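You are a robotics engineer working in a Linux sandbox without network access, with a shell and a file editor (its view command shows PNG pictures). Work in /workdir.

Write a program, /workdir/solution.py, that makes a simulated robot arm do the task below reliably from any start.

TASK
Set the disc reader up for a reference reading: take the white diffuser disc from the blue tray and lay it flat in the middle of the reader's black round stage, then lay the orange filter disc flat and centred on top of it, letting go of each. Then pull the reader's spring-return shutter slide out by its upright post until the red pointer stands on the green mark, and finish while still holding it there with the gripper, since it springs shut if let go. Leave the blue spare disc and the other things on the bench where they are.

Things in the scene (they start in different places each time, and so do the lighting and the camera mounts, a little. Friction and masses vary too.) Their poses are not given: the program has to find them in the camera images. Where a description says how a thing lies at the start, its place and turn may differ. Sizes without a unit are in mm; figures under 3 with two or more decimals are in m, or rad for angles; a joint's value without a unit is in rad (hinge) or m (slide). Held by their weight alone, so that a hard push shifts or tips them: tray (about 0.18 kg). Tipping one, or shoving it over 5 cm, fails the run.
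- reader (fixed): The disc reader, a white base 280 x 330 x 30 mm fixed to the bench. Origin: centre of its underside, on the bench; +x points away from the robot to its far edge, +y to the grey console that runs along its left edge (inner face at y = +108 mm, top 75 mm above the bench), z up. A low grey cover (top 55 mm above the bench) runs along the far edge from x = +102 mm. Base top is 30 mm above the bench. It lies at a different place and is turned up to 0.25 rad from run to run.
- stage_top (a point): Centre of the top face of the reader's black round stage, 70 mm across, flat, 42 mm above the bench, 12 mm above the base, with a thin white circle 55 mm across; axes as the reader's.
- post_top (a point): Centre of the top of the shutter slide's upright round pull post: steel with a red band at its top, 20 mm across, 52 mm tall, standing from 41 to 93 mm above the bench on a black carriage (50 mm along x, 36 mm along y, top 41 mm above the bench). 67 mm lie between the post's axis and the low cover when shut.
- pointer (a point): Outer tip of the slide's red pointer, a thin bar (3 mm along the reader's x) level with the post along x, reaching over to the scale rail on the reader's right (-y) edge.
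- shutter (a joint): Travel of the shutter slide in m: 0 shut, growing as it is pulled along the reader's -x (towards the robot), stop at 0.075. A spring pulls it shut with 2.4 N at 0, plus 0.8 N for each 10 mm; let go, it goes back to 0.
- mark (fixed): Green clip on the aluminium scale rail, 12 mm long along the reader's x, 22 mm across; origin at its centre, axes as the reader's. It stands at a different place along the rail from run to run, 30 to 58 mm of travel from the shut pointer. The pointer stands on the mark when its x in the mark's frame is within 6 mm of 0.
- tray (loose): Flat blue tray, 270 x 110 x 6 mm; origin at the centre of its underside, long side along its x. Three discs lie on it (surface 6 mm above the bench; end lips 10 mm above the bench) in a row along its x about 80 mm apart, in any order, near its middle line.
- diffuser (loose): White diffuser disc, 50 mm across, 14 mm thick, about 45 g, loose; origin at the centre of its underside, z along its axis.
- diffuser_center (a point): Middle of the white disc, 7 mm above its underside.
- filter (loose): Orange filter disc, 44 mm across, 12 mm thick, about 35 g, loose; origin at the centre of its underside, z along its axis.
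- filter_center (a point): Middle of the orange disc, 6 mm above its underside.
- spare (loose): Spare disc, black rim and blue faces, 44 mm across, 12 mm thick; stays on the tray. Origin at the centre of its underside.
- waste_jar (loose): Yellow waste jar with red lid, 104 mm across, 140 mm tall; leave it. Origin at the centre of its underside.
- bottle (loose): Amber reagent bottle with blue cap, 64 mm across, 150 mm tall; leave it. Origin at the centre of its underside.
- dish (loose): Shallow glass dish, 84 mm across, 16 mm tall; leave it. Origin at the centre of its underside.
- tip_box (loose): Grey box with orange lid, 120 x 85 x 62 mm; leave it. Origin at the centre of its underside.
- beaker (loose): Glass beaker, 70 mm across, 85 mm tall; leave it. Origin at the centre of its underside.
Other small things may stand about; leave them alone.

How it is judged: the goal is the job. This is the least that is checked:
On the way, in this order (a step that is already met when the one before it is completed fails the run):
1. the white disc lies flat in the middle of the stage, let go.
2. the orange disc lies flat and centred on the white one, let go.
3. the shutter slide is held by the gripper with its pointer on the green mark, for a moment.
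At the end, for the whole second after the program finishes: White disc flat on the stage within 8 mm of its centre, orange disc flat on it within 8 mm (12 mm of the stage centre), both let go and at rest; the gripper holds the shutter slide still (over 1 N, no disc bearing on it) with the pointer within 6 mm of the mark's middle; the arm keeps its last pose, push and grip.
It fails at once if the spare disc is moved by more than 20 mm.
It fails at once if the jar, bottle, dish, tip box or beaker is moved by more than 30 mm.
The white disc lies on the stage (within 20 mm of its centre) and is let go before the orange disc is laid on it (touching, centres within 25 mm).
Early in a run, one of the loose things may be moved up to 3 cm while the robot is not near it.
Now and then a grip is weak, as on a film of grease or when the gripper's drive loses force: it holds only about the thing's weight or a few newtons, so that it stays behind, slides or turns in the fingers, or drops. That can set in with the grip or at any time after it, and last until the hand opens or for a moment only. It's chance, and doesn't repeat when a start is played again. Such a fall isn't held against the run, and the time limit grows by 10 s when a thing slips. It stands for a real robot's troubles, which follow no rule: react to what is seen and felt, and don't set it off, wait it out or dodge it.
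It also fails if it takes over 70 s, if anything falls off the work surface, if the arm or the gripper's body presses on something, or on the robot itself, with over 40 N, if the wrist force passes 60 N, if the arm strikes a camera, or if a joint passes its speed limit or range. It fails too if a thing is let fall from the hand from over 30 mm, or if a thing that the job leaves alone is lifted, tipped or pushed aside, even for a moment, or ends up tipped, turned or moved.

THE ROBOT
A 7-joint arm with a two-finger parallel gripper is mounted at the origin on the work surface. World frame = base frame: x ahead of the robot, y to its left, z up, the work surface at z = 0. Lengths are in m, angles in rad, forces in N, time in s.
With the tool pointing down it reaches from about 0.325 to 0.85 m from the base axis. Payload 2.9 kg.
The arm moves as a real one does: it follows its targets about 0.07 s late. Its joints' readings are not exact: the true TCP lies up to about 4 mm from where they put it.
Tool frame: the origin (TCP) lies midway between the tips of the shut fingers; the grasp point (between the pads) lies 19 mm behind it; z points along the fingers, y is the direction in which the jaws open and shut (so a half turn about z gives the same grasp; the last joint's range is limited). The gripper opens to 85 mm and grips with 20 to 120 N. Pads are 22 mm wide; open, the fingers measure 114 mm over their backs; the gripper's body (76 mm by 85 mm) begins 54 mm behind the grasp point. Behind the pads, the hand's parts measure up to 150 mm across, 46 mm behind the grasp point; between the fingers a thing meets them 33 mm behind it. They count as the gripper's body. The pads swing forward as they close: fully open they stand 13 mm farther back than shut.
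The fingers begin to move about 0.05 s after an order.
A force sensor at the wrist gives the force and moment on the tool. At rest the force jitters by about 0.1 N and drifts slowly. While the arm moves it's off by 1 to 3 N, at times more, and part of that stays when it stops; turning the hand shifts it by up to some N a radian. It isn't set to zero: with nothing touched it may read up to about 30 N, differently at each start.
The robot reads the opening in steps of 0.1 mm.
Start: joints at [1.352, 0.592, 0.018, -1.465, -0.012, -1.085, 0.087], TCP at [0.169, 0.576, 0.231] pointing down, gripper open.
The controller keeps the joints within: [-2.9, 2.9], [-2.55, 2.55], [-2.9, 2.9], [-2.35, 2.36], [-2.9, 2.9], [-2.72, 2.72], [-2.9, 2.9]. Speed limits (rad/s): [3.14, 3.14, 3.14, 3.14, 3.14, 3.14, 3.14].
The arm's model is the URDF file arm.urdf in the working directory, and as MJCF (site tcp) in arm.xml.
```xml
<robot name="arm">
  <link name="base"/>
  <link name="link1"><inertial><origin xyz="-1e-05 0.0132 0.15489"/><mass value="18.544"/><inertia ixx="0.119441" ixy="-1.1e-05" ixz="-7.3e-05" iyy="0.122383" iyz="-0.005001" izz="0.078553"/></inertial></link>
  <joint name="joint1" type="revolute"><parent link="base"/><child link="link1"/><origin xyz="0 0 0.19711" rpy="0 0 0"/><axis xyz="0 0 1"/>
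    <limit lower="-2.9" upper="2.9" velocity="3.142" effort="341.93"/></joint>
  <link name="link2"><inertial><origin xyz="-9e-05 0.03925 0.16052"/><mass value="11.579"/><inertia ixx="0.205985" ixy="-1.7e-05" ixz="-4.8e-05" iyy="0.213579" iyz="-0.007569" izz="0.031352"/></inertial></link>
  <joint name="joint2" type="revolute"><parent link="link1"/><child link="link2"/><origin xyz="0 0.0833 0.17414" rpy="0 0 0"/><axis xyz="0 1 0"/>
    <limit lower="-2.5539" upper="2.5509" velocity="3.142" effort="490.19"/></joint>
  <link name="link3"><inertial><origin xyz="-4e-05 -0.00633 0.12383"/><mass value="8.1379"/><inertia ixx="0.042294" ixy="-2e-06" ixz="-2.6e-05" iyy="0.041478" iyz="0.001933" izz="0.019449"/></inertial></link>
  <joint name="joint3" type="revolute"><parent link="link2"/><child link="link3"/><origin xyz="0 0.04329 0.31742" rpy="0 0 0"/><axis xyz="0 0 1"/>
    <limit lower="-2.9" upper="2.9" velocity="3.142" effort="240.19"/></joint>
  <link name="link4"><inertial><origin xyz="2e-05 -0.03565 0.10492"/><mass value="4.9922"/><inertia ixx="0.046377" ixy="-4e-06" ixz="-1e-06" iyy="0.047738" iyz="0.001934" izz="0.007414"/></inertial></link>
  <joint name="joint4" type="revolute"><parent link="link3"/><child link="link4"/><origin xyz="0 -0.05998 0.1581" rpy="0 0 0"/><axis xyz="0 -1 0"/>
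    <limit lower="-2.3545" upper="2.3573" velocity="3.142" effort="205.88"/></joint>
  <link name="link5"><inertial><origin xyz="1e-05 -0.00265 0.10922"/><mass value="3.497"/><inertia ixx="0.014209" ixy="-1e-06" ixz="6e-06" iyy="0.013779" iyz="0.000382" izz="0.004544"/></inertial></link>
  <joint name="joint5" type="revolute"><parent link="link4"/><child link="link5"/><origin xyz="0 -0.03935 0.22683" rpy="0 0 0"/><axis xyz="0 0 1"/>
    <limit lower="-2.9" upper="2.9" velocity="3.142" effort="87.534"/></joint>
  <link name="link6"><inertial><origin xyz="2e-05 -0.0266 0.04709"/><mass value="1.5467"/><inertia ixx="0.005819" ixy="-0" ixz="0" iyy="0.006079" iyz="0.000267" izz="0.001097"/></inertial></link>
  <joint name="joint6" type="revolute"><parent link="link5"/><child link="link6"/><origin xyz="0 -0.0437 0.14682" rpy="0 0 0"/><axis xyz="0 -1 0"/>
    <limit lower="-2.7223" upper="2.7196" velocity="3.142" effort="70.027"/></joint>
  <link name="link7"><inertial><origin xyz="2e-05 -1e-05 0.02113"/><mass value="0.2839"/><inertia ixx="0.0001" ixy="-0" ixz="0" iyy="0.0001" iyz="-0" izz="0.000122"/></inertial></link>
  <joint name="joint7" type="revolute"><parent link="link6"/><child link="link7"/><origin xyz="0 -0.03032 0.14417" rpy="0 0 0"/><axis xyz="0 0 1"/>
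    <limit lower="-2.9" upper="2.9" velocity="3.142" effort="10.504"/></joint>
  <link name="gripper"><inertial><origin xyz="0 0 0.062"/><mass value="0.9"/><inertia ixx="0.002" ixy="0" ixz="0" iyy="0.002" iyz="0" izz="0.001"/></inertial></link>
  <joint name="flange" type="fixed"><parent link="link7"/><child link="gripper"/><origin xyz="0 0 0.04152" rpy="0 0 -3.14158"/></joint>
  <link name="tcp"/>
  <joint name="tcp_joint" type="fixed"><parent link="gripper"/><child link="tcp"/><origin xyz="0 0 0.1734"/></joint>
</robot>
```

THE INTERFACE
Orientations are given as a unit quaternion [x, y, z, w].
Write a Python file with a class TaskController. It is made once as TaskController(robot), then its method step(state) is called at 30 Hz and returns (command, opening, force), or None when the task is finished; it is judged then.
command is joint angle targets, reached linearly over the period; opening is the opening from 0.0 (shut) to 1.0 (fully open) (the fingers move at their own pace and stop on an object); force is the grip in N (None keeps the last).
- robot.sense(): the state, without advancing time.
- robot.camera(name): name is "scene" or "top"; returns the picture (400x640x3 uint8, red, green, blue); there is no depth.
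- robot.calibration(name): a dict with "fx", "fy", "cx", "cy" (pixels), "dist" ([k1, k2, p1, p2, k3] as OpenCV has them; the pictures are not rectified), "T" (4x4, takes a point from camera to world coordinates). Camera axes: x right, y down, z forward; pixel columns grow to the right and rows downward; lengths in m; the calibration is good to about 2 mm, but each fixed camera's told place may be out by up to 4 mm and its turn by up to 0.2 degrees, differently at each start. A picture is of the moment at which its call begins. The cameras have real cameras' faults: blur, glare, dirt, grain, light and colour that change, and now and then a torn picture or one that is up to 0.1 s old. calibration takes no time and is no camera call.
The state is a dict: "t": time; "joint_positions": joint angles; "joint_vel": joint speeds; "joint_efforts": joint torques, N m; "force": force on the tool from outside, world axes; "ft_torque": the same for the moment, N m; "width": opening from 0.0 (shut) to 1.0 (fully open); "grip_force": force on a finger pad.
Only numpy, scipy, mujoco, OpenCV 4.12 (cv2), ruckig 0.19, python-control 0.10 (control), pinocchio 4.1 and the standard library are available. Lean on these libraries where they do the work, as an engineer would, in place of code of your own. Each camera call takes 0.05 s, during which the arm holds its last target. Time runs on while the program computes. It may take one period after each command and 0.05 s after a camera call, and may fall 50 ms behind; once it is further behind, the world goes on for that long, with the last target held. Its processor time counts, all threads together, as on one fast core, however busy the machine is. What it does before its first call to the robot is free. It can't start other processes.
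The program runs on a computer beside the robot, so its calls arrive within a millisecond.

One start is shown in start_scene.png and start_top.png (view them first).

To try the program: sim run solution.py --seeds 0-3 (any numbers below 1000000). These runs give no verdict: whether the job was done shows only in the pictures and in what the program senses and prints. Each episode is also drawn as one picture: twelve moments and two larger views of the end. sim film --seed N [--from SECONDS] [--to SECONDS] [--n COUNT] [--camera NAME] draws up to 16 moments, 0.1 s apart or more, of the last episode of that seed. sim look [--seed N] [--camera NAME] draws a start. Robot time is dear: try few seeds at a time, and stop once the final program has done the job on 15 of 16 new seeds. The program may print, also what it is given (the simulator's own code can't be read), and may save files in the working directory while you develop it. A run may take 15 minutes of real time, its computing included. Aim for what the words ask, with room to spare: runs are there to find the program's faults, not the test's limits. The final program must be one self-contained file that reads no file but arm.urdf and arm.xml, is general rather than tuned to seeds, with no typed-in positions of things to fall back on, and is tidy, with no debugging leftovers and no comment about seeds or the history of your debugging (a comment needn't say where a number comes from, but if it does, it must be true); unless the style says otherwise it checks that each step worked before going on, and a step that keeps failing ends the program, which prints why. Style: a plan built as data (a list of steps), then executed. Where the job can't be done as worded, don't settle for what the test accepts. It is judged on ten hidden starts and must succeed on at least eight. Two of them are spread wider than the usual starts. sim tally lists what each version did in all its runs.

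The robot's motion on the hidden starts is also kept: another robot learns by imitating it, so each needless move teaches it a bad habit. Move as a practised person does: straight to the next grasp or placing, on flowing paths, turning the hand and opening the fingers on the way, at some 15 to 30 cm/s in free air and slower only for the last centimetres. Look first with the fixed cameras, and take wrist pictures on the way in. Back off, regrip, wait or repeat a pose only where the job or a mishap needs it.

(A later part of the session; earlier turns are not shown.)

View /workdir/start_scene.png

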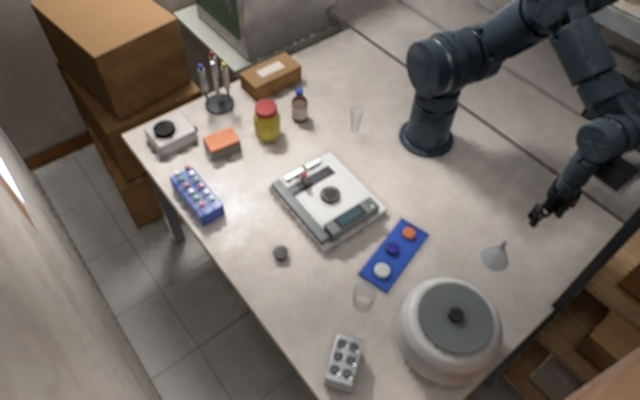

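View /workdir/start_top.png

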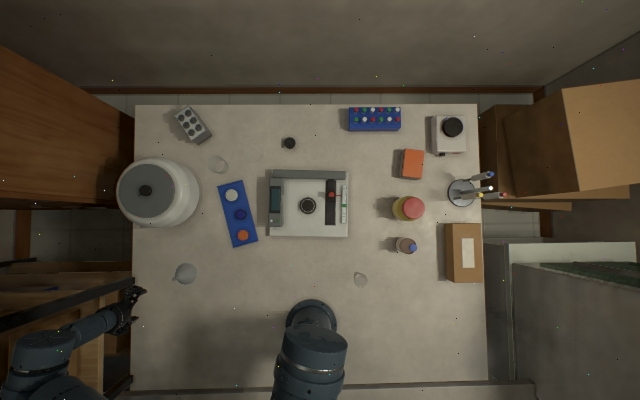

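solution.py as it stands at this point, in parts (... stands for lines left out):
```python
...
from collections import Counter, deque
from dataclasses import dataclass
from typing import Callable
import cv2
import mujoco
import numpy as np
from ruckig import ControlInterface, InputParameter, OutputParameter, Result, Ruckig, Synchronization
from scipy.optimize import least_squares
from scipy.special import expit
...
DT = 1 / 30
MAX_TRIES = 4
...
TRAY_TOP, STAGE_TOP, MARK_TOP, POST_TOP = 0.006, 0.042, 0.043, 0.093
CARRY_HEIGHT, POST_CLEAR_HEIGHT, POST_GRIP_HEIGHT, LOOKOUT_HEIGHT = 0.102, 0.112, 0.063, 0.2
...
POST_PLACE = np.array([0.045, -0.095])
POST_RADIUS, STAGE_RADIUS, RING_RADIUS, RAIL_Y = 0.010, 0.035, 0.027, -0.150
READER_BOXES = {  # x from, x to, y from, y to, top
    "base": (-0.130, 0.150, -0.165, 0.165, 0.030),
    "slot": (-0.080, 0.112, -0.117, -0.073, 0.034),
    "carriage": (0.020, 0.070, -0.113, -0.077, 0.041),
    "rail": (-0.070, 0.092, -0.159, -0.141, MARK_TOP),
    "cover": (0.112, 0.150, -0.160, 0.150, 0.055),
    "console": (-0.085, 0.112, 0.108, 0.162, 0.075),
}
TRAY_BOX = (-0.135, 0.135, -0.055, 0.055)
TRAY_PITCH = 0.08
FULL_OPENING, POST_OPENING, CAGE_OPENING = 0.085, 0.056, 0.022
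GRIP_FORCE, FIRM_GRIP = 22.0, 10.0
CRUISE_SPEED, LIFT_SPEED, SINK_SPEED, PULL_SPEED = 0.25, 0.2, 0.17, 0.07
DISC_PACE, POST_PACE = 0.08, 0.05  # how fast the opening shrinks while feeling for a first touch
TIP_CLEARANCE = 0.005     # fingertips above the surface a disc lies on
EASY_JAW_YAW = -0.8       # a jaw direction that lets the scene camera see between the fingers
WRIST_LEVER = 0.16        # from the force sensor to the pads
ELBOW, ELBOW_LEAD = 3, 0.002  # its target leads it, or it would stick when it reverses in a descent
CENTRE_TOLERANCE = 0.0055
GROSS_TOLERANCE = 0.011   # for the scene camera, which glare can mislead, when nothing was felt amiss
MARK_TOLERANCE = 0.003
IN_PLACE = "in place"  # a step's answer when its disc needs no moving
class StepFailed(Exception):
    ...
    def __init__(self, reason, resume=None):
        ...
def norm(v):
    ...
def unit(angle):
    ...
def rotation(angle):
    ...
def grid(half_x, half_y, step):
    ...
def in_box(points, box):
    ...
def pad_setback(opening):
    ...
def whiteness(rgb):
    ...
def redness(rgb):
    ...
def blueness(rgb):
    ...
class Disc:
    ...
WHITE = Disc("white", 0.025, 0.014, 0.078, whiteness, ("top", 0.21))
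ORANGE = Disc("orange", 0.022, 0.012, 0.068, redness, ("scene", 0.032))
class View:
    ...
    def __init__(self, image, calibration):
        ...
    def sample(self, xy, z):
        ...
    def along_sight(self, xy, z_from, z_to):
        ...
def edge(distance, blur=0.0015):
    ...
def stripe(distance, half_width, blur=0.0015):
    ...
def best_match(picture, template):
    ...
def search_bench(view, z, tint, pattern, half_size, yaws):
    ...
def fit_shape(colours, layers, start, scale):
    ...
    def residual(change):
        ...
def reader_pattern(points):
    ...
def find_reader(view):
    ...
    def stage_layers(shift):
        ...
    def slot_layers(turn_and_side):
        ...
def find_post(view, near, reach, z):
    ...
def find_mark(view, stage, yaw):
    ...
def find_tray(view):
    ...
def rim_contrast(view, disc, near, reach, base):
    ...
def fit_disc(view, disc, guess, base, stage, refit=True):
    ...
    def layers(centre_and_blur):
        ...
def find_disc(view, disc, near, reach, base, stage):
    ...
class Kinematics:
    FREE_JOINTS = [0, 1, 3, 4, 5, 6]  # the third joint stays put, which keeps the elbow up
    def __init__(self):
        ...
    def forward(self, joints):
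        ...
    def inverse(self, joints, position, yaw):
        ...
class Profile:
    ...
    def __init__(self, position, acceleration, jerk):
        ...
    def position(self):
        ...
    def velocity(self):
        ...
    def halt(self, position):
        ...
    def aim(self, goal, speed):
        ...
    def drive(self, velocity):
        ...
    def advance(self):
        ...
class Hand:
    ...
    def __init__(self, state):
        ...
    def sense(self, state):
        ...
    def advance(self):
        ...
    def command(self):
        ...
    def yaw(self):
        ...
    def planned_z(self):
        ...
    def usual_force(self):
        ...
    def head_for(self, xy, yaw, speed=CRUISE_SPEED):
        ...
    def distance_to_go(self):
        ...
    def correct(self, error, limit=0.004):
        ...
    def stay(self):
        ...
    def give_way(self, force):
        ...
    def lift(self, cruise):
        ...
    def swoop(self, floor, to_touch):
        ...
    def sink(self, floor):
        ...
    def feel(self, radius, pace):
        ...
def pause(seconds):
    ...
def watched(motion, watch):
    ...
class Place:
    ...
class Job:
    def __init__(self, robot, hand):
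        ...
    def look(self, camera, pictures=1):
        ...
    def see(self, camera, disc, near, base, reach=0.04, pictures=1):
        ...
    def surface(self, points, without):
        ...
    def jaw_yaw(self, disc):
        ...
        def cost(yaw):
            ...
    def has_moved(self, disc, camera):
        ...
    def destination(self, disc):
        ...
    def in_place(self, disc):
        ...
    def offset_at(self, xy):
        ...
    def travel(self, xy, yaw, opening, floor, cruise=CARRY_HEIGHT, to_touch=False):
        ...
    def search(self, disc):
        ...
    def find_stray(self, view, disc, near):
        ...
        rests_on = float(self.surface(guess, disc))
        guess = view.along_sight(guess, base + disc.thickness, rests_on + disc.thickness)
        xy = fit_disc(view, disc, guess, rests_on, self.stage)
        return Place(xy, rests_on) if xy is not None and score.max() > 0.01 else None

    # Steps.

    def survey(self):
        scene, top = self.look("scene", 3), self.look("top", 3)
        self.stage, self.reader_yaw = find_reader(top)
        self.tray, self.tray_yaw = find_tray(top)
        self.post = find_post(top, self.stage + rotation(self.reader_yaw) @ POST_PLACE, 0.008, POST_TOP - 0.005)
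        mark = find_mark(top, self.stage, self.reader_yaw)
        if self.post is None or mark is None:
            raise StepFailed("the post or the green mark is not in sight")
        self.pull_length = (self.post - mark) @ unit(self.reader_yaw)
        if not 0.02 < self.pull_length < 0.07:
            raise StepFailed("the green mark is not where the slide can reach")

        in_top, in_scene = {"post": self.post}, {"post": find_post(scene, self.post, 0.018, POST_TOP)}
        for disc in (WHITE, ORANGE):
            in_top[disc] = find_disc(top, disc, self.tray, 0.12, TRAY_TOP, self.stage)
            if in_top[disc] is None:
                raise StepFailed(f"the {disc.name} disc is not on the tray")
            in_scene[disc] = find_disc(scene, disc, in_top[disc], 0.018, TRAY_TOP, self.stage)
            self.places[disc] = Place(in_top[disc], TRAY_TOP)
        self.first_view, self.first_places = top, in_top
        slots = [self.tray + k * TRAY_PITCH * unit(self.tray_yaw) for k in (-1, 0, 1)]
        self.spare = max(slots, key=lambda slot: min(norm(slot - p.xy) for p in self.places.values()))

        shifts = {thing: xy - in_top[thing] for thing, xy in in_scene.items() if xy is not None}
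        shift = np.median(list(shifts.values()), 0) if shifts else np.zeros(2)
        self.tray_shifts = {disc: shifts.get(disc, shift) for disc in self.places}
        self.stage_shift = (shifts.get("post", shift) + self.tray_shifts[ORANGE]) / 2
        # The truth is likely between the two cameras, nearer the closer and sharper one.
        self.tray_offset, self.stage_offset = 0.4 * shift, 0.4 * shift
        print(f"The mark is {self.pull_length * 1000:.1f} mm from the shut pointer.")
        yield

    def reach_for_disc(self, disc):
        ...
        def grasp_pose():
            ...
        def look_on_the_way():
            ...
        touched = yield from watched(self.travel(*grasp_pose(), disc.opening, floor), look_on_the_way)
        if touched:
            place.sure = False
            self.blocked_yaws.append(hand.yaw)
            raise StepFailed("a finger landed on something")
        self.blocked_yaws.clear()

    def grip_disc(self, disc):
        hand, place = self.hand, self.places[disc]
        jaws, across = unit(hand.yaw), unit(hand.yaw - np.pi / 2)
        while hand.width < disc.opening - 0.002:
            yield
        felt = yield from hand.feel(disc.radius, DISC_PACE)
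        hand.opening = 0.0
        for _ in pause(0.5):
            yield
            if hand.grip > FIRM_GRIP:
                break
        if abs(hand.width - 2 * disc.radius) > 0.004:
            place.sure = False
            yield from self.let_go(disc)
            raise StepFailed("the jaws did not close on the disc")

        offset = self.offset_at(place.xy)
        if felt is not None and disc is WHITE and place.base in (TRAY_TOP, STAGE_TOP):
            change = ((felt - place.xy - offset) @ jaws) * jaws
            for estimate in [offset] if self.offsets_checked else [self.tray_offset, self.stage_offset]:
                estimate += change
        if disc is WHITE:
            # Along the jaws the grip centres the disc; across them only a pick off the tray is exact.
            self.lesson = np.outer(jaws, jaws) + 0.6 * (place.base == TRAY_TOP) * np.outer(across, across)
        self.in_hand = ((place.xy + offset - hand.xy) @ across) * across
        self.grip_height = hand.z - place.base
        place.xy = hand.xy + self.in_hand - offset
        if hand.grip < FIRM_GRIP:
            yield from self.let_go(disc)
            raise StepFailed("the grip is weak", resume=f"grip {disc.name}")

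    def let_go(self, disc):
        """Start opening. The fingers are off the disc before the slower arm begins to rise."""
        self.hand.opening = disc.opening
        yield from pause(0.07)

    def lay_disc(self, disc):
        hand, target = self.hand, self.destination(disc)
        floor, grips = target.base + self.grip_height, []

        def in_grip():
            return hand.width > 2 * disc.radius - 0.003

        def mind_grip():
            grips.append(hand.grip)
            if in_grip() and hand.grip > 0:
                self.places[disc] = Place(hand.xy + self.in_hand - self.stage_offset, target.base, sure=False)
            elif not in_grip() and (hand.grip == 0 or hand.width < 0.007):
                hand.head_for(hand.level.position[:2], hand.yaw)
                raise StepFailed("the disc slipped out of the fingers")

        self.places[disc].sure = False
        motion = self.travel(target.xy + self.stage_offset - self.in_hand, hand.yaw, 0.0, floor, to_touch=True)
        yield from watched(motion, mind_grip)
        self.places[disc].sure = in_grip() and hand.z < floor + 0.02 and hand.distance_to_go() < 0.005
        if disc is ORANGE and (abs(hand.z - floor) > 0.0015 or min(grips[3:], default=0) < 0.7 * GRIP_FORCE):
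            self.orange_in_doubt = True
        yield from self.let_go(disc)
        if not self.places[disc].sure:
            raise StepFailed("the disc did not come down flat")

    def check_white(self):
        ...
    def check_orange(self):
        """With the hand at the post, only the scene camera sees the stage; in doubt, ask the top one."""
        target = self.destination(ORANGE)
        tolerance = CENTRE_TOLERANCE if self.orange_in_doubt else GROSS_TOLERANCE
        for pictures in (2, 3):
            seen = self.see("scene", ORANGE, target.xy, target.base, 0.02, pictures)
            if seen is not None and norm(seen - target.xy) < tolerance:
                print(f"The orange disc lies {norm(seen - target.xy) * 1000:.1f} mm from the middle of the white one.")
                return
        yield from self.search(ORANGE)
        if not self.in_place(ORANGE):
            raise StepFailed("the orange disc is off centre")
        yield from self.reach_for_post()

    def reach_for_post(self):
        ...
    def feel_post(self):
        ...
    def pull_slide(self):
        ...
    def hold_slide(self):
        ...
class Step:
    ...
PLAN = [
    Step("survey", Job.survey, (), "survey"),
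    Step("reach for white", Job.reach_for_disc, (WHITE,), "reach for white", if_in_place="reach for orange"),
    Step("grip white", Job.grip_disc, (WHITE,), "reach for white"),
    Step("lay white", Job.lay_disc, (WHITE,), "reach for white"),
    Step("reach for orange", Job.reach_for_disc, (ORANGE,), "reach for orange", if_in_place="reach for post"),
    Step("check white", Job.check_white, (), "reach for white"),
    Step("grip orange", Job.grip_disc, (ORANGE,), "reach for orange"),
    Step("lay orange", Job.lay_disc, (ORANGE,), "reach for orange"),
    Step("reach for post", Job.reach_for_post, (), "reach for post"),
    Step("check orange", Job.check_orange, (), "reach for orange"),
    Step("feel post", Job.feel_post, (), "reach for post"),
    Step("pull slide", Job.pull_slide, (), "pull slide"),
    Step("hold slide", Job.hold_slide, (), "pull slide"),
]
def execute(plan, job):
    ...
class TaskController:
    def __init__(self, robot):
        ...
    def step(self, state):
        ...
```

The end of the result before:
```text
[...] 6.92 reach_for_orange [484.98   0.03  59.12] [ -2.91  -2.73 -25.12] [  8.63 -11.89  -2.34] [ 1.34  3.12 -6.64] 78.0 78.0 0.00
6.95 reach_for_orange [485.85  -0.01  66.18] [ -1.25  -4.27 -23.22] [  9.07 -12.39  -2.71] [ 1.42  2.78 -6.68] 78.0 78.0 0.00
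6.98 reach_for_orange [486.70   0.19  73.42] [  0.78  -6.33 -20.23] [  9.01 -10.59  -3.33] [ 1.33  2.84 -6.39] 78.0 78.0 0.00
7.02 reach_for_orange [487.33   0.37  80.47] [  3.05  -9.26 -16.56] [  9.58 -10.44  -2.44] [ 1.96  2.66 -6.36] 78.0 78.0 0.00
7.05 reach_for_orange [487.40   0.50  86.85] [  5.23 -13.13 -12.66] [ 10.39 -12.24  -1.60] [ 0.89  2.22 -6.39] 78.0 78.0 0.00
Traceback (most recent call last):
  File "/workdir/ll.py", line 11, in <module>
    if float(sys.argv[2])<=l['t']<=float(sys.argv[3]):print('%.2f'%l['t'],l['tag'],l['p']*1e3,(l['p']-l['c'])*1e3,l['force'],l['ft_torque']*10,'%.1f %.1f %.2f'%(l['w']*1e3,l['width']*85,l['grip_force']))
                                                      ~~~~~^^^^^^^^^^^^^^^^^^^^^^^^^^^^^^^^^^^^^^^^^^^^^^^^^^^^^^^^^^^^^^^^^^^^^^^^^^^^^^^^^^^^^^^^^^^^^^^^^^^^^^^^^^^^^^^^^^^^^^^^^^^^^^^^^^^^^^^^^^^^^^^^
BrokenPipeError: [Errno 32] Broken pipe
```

```bash
cd /workdir; ls -t pics | head -4; sim film --seed 101 --from 17.5 --to 18 --n 1 --camera scene; python - <<'E'
import cv2,glob,os,numpy as np
f=sorted(glob.glob('pics/part_*101*'),key=os.path.getmtime)[-1];print(cv2.imread(f).shape)
o=[]
for s in(101,102,103):
    a=cv2.imread(sorted(glob.glob('pics/film_*_%d.png'%s),key=os.path.getmtime)[-1])[675:,600:];o.append(cv2.resize(a[170:290,220:370],None,fx=4,fy=4,interpolation=cv2.INTER_CUBIC))
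cv2.imwrite('pics/a.png',np.hstack(o))
E
```

View /workdir/pics/a.png

```text
film_65_103.png
film_65_102.png
film_65_101.png
a.png
picture: /workdir/pics/part_1_101.png
(450, 1200, 3)
```

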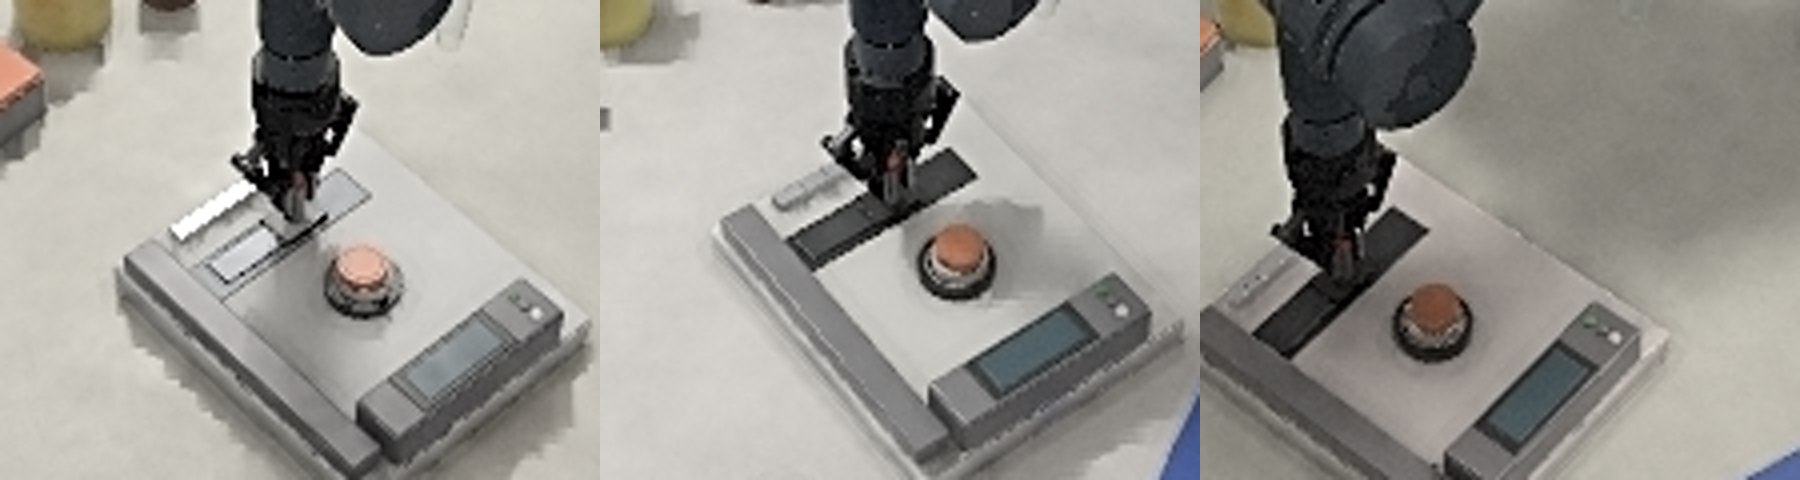

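```bash
cd /workdir; cat edh.py > ed.py; cat >> ed.py <<'E'
R('''print(f"The orange disc lies {norm(seen - target.xy) * 1000:.1f} mm from the middle of the white one.")''','''print(f"The scene camera puts the orange disc {norm(seen - target.xy) * 1000:.1f} mm off centre.")''')
R('''            if placeholder''','') if 0 else None
R('''        """With the hand at the post, only''','''        """With the hand at the post, only''')
R("    def grip_disc(self, disc):\n",'''    def grip_disc(self, disc):
        """Close on a disc; the first touch on the white one also measures the camera-to-arm offset."""
''')
R("    def lay_disc(self, disc):\n",'''    def lay_disc(self, disc):
        """Carry the held disc over, lower it until it touches down, and let go."""
''')
R("    def survey(self):\n",'''    def survey(self):
        """Find the reader, post, mark, tray and discs before moving."""
''')
open('solution.py','w').write(s)
E
python ed.py; awk 'length>120' solution.py; sed -n 1,75p solution.py; sim run solution.py --seeds 200-207 | grep -v -e drawn -e printed
```

```text
"""Stack the diffuser and the filter on the disc reader, then hold its shutter on the mark.

The job is the list PLAN at the end of this file. Each step is a generator that yields once per
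control period and raises StepFailed when its check fails; the plan says where to resume.

Places are kept as the top camera sees them. The offset between that camera and the arm's own
readings is estimated along the way: from the second camera, from feeling the first finger push
a disc, and from seeing where the white disc landed.
"""
from collections import Counter, deque
from dataclasses import dataclass
from typing import Callable

import cv2
import mujoco
import numpy as np
from ruckig import ControlInterface, InputParameter, OutputParameter, Result, Ruckig, Synchronization
from scipy.optimize import least_squares
from scipy.special import expit

cv2.setNumThreads(1)

DT = 1 / 30
MAX_TRIES = 4

# Heights above the bench.
TRAY_TOP, STAGE_TOP, MARK_TOP, POST_TOP = 0.006, 0.042, 0.043, 0.093
CARRY_HEIGHT, POST_CLEAR_HEIGHT, POST_GRIP_HEIGHT, LOOKOUT_HEIGHT = 0.102, 0.112, 0.063, 0.2

# The reader's parts, in its own axes, from the centre of the stage.
POST_PLACE = np.array([0.045, -0.095])
POST_RADIUS, STAGE_RADIUS, RING_RADIUS, RAIL_Y = 0.010, 0.035, 0.027, -0.150
READER_BOXES = {  # x from, x to, y from, y to, top
    "base": (-0.130, 0.150, -0.165, 0.165, 0.030),
    "slot": (-0.080, 0.112, -0.117, -0.073, 0.034),
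    "carriage": (0.020, 0.070, -0.113, -0.077, 0.041),
    "rail": (-0.070, 0.092, -0.159, -0.141, MARK_TOP),
    "cover": (0.112, 0.150, -0.160, 0.150, 0.055),
    "console": (-0.085, 0.112, 0.108, 0.162, 0.075),
}
TRAY_BOX = (-0.135, 0.135, -0.055, 0.055)
TRAY_PITCH = 0.08

FULL_OPENING, POST_OPENING, CAGE_OPENING = 0.085, 0.056, 0.022
GRIP_FORCE, FIRM_GRIP = 22.0, 10.0
CRUISE_SPEED, LIFT_SPEED, SINK_SPEED, PULL_SPEED = 0.25, 0.2, 0.17, 0.07
DISC_PACE, POST_PACE = 0.08, 0.05  # how fast the opening shrinks while feeling for a first touch
TIP_CLEARANCE = 0.005     # fingertips above the surface a disc lies on
EASY_JAW_YAW = -0.8       # a jaw direction that lets the scene camera see between the fingers
WRIST_LEVER = 0.16        # from the force sensor to the pads
ELBOW, ELBOW_LEAD = 3, 0.002  # its target leads it, or it would stick when it reverses in a descent
CENTRE_TOLERANCE = 0.0055
GROSS_TOLERANCE = 0.011   # for the scene camera, which glare can mislead, when nothing was felt amiss
MARK_TOLERANCE = 0.003

IN_PLACE = "in place"  # a step's answer when its disc needs no moving


class StepFailed(Exception):
    """A step's check did not pass; `resume` names a step to go on from other than the plan's usual one."""

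    def __init__(self, reason, resume=None):
        super().__init__(reason)
        self.resume = resume


# ---------------------------------------------------------------- geometry

def norm(v):
    return np.linalg.norm(v, axis=-1)


def unit(angle):
    return np.array([np.cos(angle), np.sin(angle)])

seed 200: ran (18.32 s, 0.15 s of it while the program computed)
  peaks (forces smoothed over 0.04 s; joint_speed as a share of its limit): {'wrist_N': 15.24, 'joint_speed': 0.63}
    The mark is 42.7 mm from the shut pointer.
    The white disc lies 1.2 mm from the middle of the stage.
    The scene camera puts the orange disc 1.1 mm off centre.
    Holding the slide, 0.5 mm from the mark by the arm's readings.
    Done.
seed 201: ran (17.9 s, 0.17 s of it while the program computed)
  peaks (forces smoothed over 0.04 s; joint_speed as a share of its limit): {'wrist_N': 15.56, 'joint_speed': 0.62}
    The mark is 39.0 mm from the shut pointer.
    The white disc lies 1.9 mm from the middle of the stage.
    The scene camera puts the orange disc 0.9 mm off centre.
    Holding the slide, 0.2 mm from the mark by the arm's readings.
    Done.
seed 202: ran (17.87 s, 0.17 s of it while the program computed)
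  peaks (forces smoothed over 0.04 s; joint_speed as a share of its limit): {'wrist_N': 18.44, 'joint_speed': 0.61}
    The mark is 50.9 mm from the shut pointer.
    The white disc lies 1.7 mm from the middle of the stage.
    The scene camera puts the orange disc 3.5 mm off centre.
    Holding the slide, 0.0 mm from the mark by the arm's readings.
    Done.
seed 203: ran (23.57 s, 0.21 s of it while the program computed)
  peaks (forces smoothed over 0.04 s; joint_speed as a share of its limit): {'wrist_N': 18.0, 'joint_speed': 0.62}
    The mark is 49.8 mm from the shut pointer.
    The white disc lies 2.9 mm from the middle of the stage.
    Found the orange disc 1 mm from where it was last known.
    Holding the slide, 1.4 mm from the mark by the arm's readings.
    Done.
seed 204: ran (18.74 s, 0.17 s of it while the program computed)
  peaks (forces smoothed over 0.04 s; joint_speed as a share of its limit): {'wrist_N': 12.49, 'joint_speed': 0.61}
    The mark is 57.6 mm from the shut pointer.
    The white disc lies 0.2 mm from the middle of the stage.
    The scene camera puts the orange disc 1.0 mm off centre.
    Holding the slide, 0.6 mm from the mark by the arm's readings.
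    Done.
seed 205: ran (19.47 s, 0.2 s of it while the program computed)
  peaks (forces smoothed over 0.04 s; joint_speed as a share of its limit): {'wrist_N': 14.52, 'joint_speed': 0.53}
    The mark is 46.7 mm from the shut pointer.
    The white disc lies 0.5 mm from the middle of the stage.
    The scene camera puts the orange disc 0.6 mm off centre.
    Holding the slide, 1.3 mm from the mark by the arm's readings.
    Done.
seed 206: ran (19.59 s, 0.16 s of it while the program computed)
  peaks (forces smoothed over 0.04 s; joint_speed as a share of its limit): {'wrist_N': 17.59, 'joint_speed': 0.58}
    The mark is 33.5 mm from the shut pointer.
    The white disc lies 4.2 mm from the middle of the stage.
    The scene camera puts the orange disc 0.4 mm off centre.
    Holding the slide, 1.9 mm from the mark by the arm's readings.
    Done.
seed 207: ran (20.81 s, 0.17 s of it while the program computed)
  peaks (forces smoothed over 0.04 s; joint_speed as a share of its limit): {'wrist_N': 29.44, 'joint_speed': 0.61}
    The mark is 35.4 mm from the shut pointer.
    Step 'lay white' failed: the disc slipped out of the fingers.
    The white disc is still on the tray.
    The white disc lies 1.6 mm from the middle of the stage.
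    The scene camera puts the orange disc 4.0 mm off centre.
    Holding the slide, 0.2 mm from the mark by the arm's readings.
    Done.
8 run
```

```bash
cd /workdir; sim run solution.py --seeds 208-215 | grep -v -e drawn -e printed
```

```text
seed 208: ran (17.82 s, 0.16 s of it while the program computed)
  peaks (forces smoothed over 0.04 s; joint_speed as a share of its limit): {'wrist_N': 15.57, 'joint_speed': 0.65}
    The mark is 33.0 mm from the shut pointer.
    The white disc lies 0.5 mm from the middle of the stage.
    The scene camera puts the orange disc 3.3 mm off centre.
    Holding the slide, 0.9 mm from the mark by the arm's readings.
    Done.
seed 209: ran (18.96 s, 0.16 s of it while the program computed)
  peaks (forces smoothed over 0.04 s; joint_speed as a share of its limit): {'wrist_N': 15.18, 'joint_speed': 0.47}
    The mark is 54.1 mm from the shut pointer.
    The white disc lies 1.8 mm from the middle of the stage.
    The scene camera puts the orange disc 4.2 mm off centre.
    Holding the slide, 1.7 mm from the mark by the arm's readings.
    Done.
seed 210: ran (17.76 s, 0.16 s of it while the program computed)
  peaks (forces smoothed over 0.04 s; joint_speed as a share of its limit): {'wrist_N': 17.69, 'joint_speed': 0.64}
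    The mark is 57.9 mm from the shut pointer.
    The white disc lies 1.2 mm from the middle of the stage.
    The scene camera puts the orange disc 3.7 mm off centre.
    Holding the slide, 1.1 mm from the mark by the arm's readings.
    Done.
seed 211: ran (20.13 s, 0.17 s of it while the program computed)
  peaks (forces smoothed over 0.04 s; joint_speed as a share of its limit): {'wrist_N': 29.28, 'joint_speed': 0.61}
    The mark is 49.5 mm from the shut pointer.
    The white disc lies 2.1 mm from the middle of the stage.
    The scene camera puts the orange disc 0.3 mm off centre.
    Holding the slide, 1.2 mm from the mark by the arm's readings.
    Done.
seed 212: ran (18.92 s, 0.16 s of it while the program computed)
  peaks (forces smoothed over 0.04 s; joint_speed as a share of its limit): {'wrist_N': 10.68, 'joint_speed': 0.61}
    The mark is 53.5 mm from the shut pointer.
    The white disc lies 1.0 mm from the middle of the stage.
    The scene camera puts the orange disc 2.9 mm off centre.
    Holding the slide, 0.2 mm from the mark by the arm's readings.
    Done.
seed 213: ran (18.59 s, 0.16 s of it while the program computed)
  peaks (forces smoothed over 0.04 s; joint_speed as a share of its limit): {'wrist_N': 15.0, 'joint_speed': 0.6}
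    The mark is 47.5 mm from the shut pointer.
    The white disc lies 0.8 mm from the middle of the stage.
    The scene camera puts the orange disc 3.4 mm off centre.
    Holding the slide, 1.2 mm from the mark by the arm's readings.
    Done.
seed 214: ran (17.82 s, 0.16 s of it while the program computed)
  peaks (forces smoothed over 0.04 s; joint_speed as a share of its limit): {'wrist_N': 17.8, 'joint_speed': 0.62}
    The mark is 44.8 mm from the shut pointer.
    The white disc lies 1.6 mm from the middle of the stage.
    The scene camera puts the orange disc 2.1 mm off centre.
    Holding the slide, 1.0 mm from the mark by the arm's readings.
    Done.
seed 215: ran (20.22 s, 0.16 s of it while the program computed)
  peaks (forces smoothed over 0.04 s; joint_speed as a share of its limit): {'wrist_N': 18.17, 'joint_speed': 0.6}
    The mark is 43.5 mm from the shut pointer.
    The white disc lies 2.0 mm from the middle of the stage.
    The scene camera puts the orange disc 1.1 mm off centre.
    Holding the slide, 1.4 mm from the mark by the arm's readings.
    Done.
8 run
```

```bash
cd /workdir; python - <<'E'
import cv2,glob,os,numpy as np
o=[]
for s in range(200,216):
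    a=cv2.imread(sorted(glob.glob('pics/film_*_%d.png'%s),key=os.path.getmtime)[-1])[675:,600:];b=cv2.resize(a[110:390,160:480],None,fx=1.5,fy=1.5,interpolation=cv2.INTER_CUBIC);cv2.putText(b,str(s),(4,16),0,.6,(0,0,255));o.append(b)
cv2.imwrite('pics/a.png',np.vstack([np.hstack(o[i:i+4]) for i in range(0,16,4)]))
E
sim tally solution.py | tail -20
```

View /workdir/pics/a.png

```text
versions 1-6: 29 runs
version 7, dev.py: 3 runs, on seeds 1-3; peak wrist force 19 N, highest fall 0 mm, largest shift of a thing to be left alone 0 mm
version 8, dev.py: 6 runs, on seeds 4-9; peak wrist force 17 N, highest fall 0 mm, largest shift of a thing to be left alone 0 mm
version 9, devf.py: 2 runs, on seeds 10-11; peak wrist force 13 N, highest fall 56 mm, largest shift of a thing to be left alone 0 mm
version 10, devf.py: 2 runs, on seeds 12-13; peak wrist force 16 N, highest fall 31 mm, largest shift of a thing to be left alone 0 mm
version 11, dev.py: 4 runs, on seeds 14-17; peak wrist force 31 N, highest fall 2 mm, largest shift of a thing to be left alone 6 mm
version 12, dev.py: 3 runs, on seeds 15-17; peak wrist force 18 N, highest fall 2 mm, largest shift of a thing to be left alone 0 mm
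version 13, devf.py: 2 runs, on seeds 18-19; peak wrist force 6 N, highest fall 12 mm, largest shift of a thing to be left alone 0 mm
version 14, devf.py: 2 runs, on seeds 18-19; peak wrist force 14 N, highest fall 74 mm, largest shift of a thing to be left alone 0 mm
version 15, solution.py: 8 runs, on seeds 100-107; peak wrist force 26 N, highest fall 0 mm, largest shift of a thing to be left alone 0 mm
version 16, dev.py: 1 runs, on seeds 101; peak wrist force 22 N, highest fall 0 mm, largest shift of a thing to be left alone 0 mm
version 17, dev.py: 3 runs, on seeds 101-103; peak wrist force 19 N, highest fall 0 mm, largest shift of a thing to be left alone 0 mm
version 18, solution.py as it stands: 16 runs, on seeds 200-215; peak wrist force 29 N, highest fall 0 mm, largest shift of a thing to be left alone 0 mm
```

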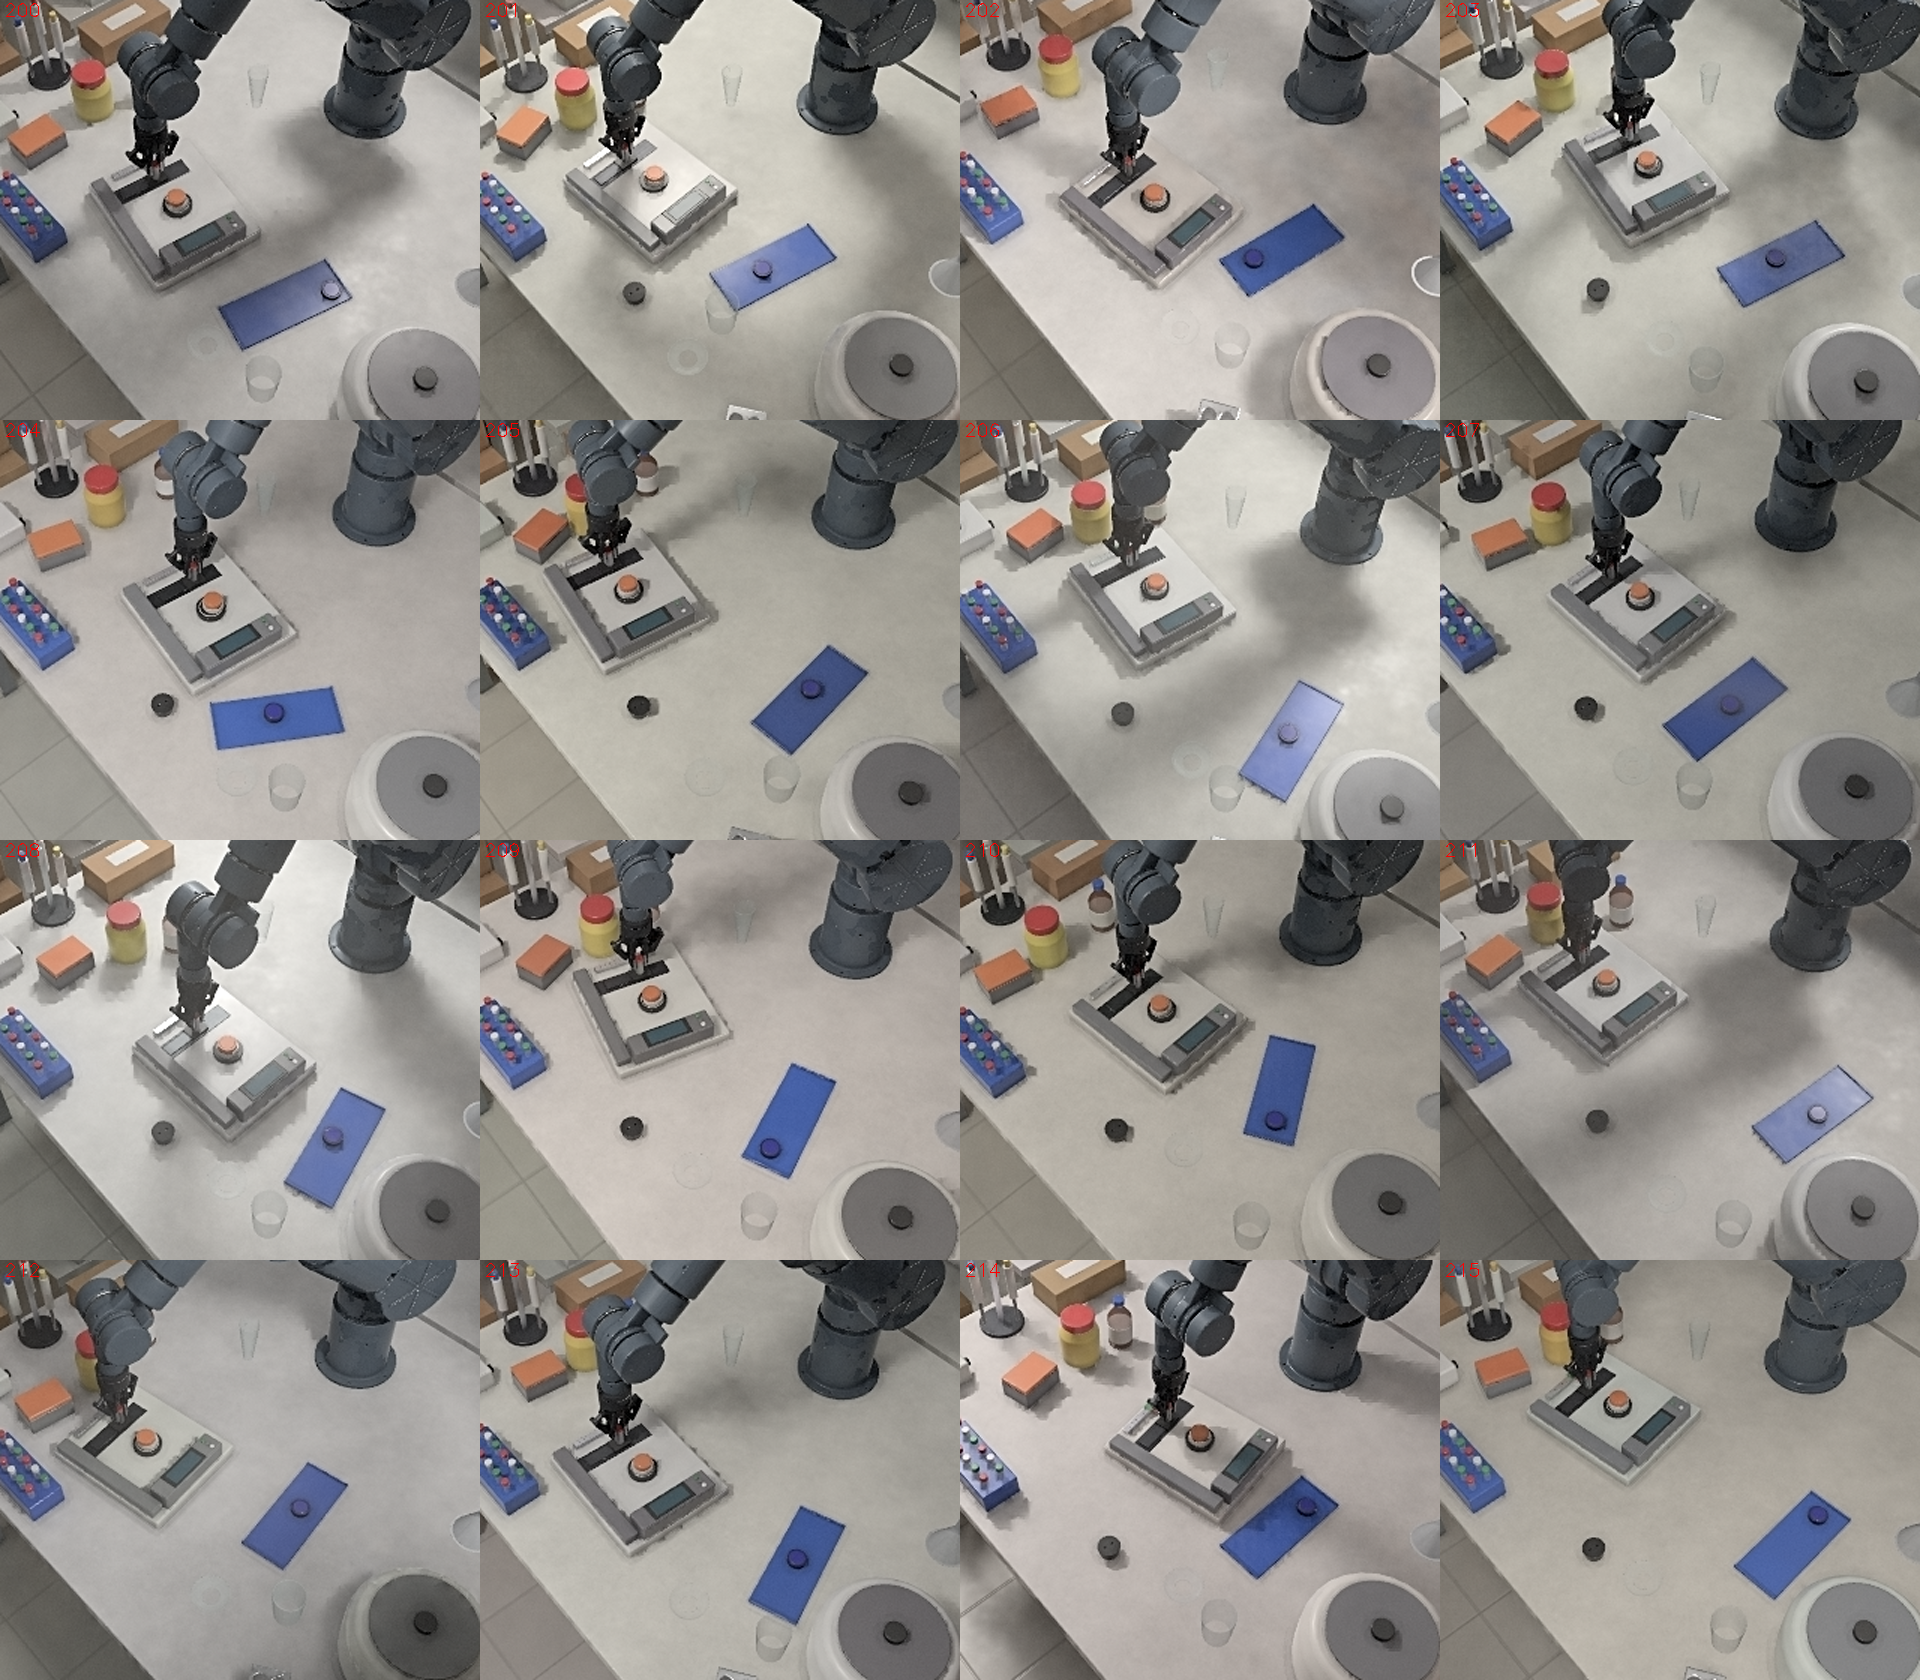

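```bash
cd /workdir; cat > off.py <<'E'
from solution import *
import pickle,glob
for f in sorted(glob.glob('data/cap_*.pkl'))[::4]:
    d=pickle.load(open(f,'rb'))
    class R:
        i=0
        def sense(s):return d['st']
        def camera(s,n):s.i+=1;return d[n][s.i%3]
        def calibration(s,n):return d['cal'][n]
    for disc,late in((WHITE,0),(ORANGE,1)):
        c=TaskController(R());j=c.job;list(j.survey());true=j.places[disc].xy.copy();j.places[disc].xy=true+unit(np.random.rand()*6.3)*.03
        c.steps=execute([Step('r',Job.reach_for_disc,(disc,),'r')],j) if not late else None
        if late:
            def plan():
                h=c.hand;yield from j.travel(j.stage,-.8,.078,.045)
                j.places[disc].xy=true.copy();g=execute([Step('r',Job.reach_for_disc,(disc,),'r')],j)
                import solution;see=j.see;n=[0]
                def fake(*a,**k):
                    n[0]+=1;return see(*a,**k)+(np.array([.02,.015]) if n[0]>1 else 0)
                j.see=fake;yield from g
            c.steps=plan()
        st=dict(d['st']);n=0
        while (o:=c.step(st)):st.update(joint_positions=o[0],width=o[1]);n+=1
        print(disc.name,n/30,np.round((c.hand.xy-j.tray_offset-true-late*np.array([.02,.015]))*1e3,1))
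E
python off.py | grep -v mark; mkdir -p dev && mv $(ls *.py | grep -v '^solution.py$') dev/; sim tally solution.py | tail -1; ls
```

```text
The white disc has been moved 30 mm.
Done.
white 3.3 [0.2 0.2]
The orange disc has been moved 25 mm.
Step 'r' failed: the disc is no longer under the hand.
Done.
orange 8.466666666666667 [0.2 0.1]
The white disc has been moved 30 mm.
Done.
white 3.3666666666666667 [0.2 0.2]
The orange disc has been moved 24 mm.
Step 'r' failed: the disc is no longer under the hand.
Done.
orange 7.266666666666667 [-0.6 -0.5]
The white disc has been moved 30 mm.
Done.
white 2.6 [0.1 0.3]
The orange disc has been moved 25 mm.
Step 'r' failed: the disc is no longer under the hand.
Done.
orange 9.133333333333333 [ 0.  -0.1]
The white disc has been moved 30 mm.
Done.
white 2.7333333333333334 [0.3 0.2]
The orange disc has been moved 25 mm.
Step 'r' failed: the disc is no longer under the hand.
Done.
orange 7.766666666666667 [-0.2 -0.1]
The white disc has been moved 30 mm.
Done.
white 2.933333333333333 [0.3 0.3]
The orange disc has been moved 25 mm.
Step 'r' failed: the disc is no longer under the hand.
Done.
orange 8.433333333333334 [0.4 0.5]
version 18, solution.py as it stands: 16 runs, on seeds 200-215; peak wrist force 29 N, highest fall 0 mm, largest shift of a thing to be left alone 0 mm
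arm.urdf
arm.xml
data
dev
pics
solution.py
start_scene.png
start_top.png
```

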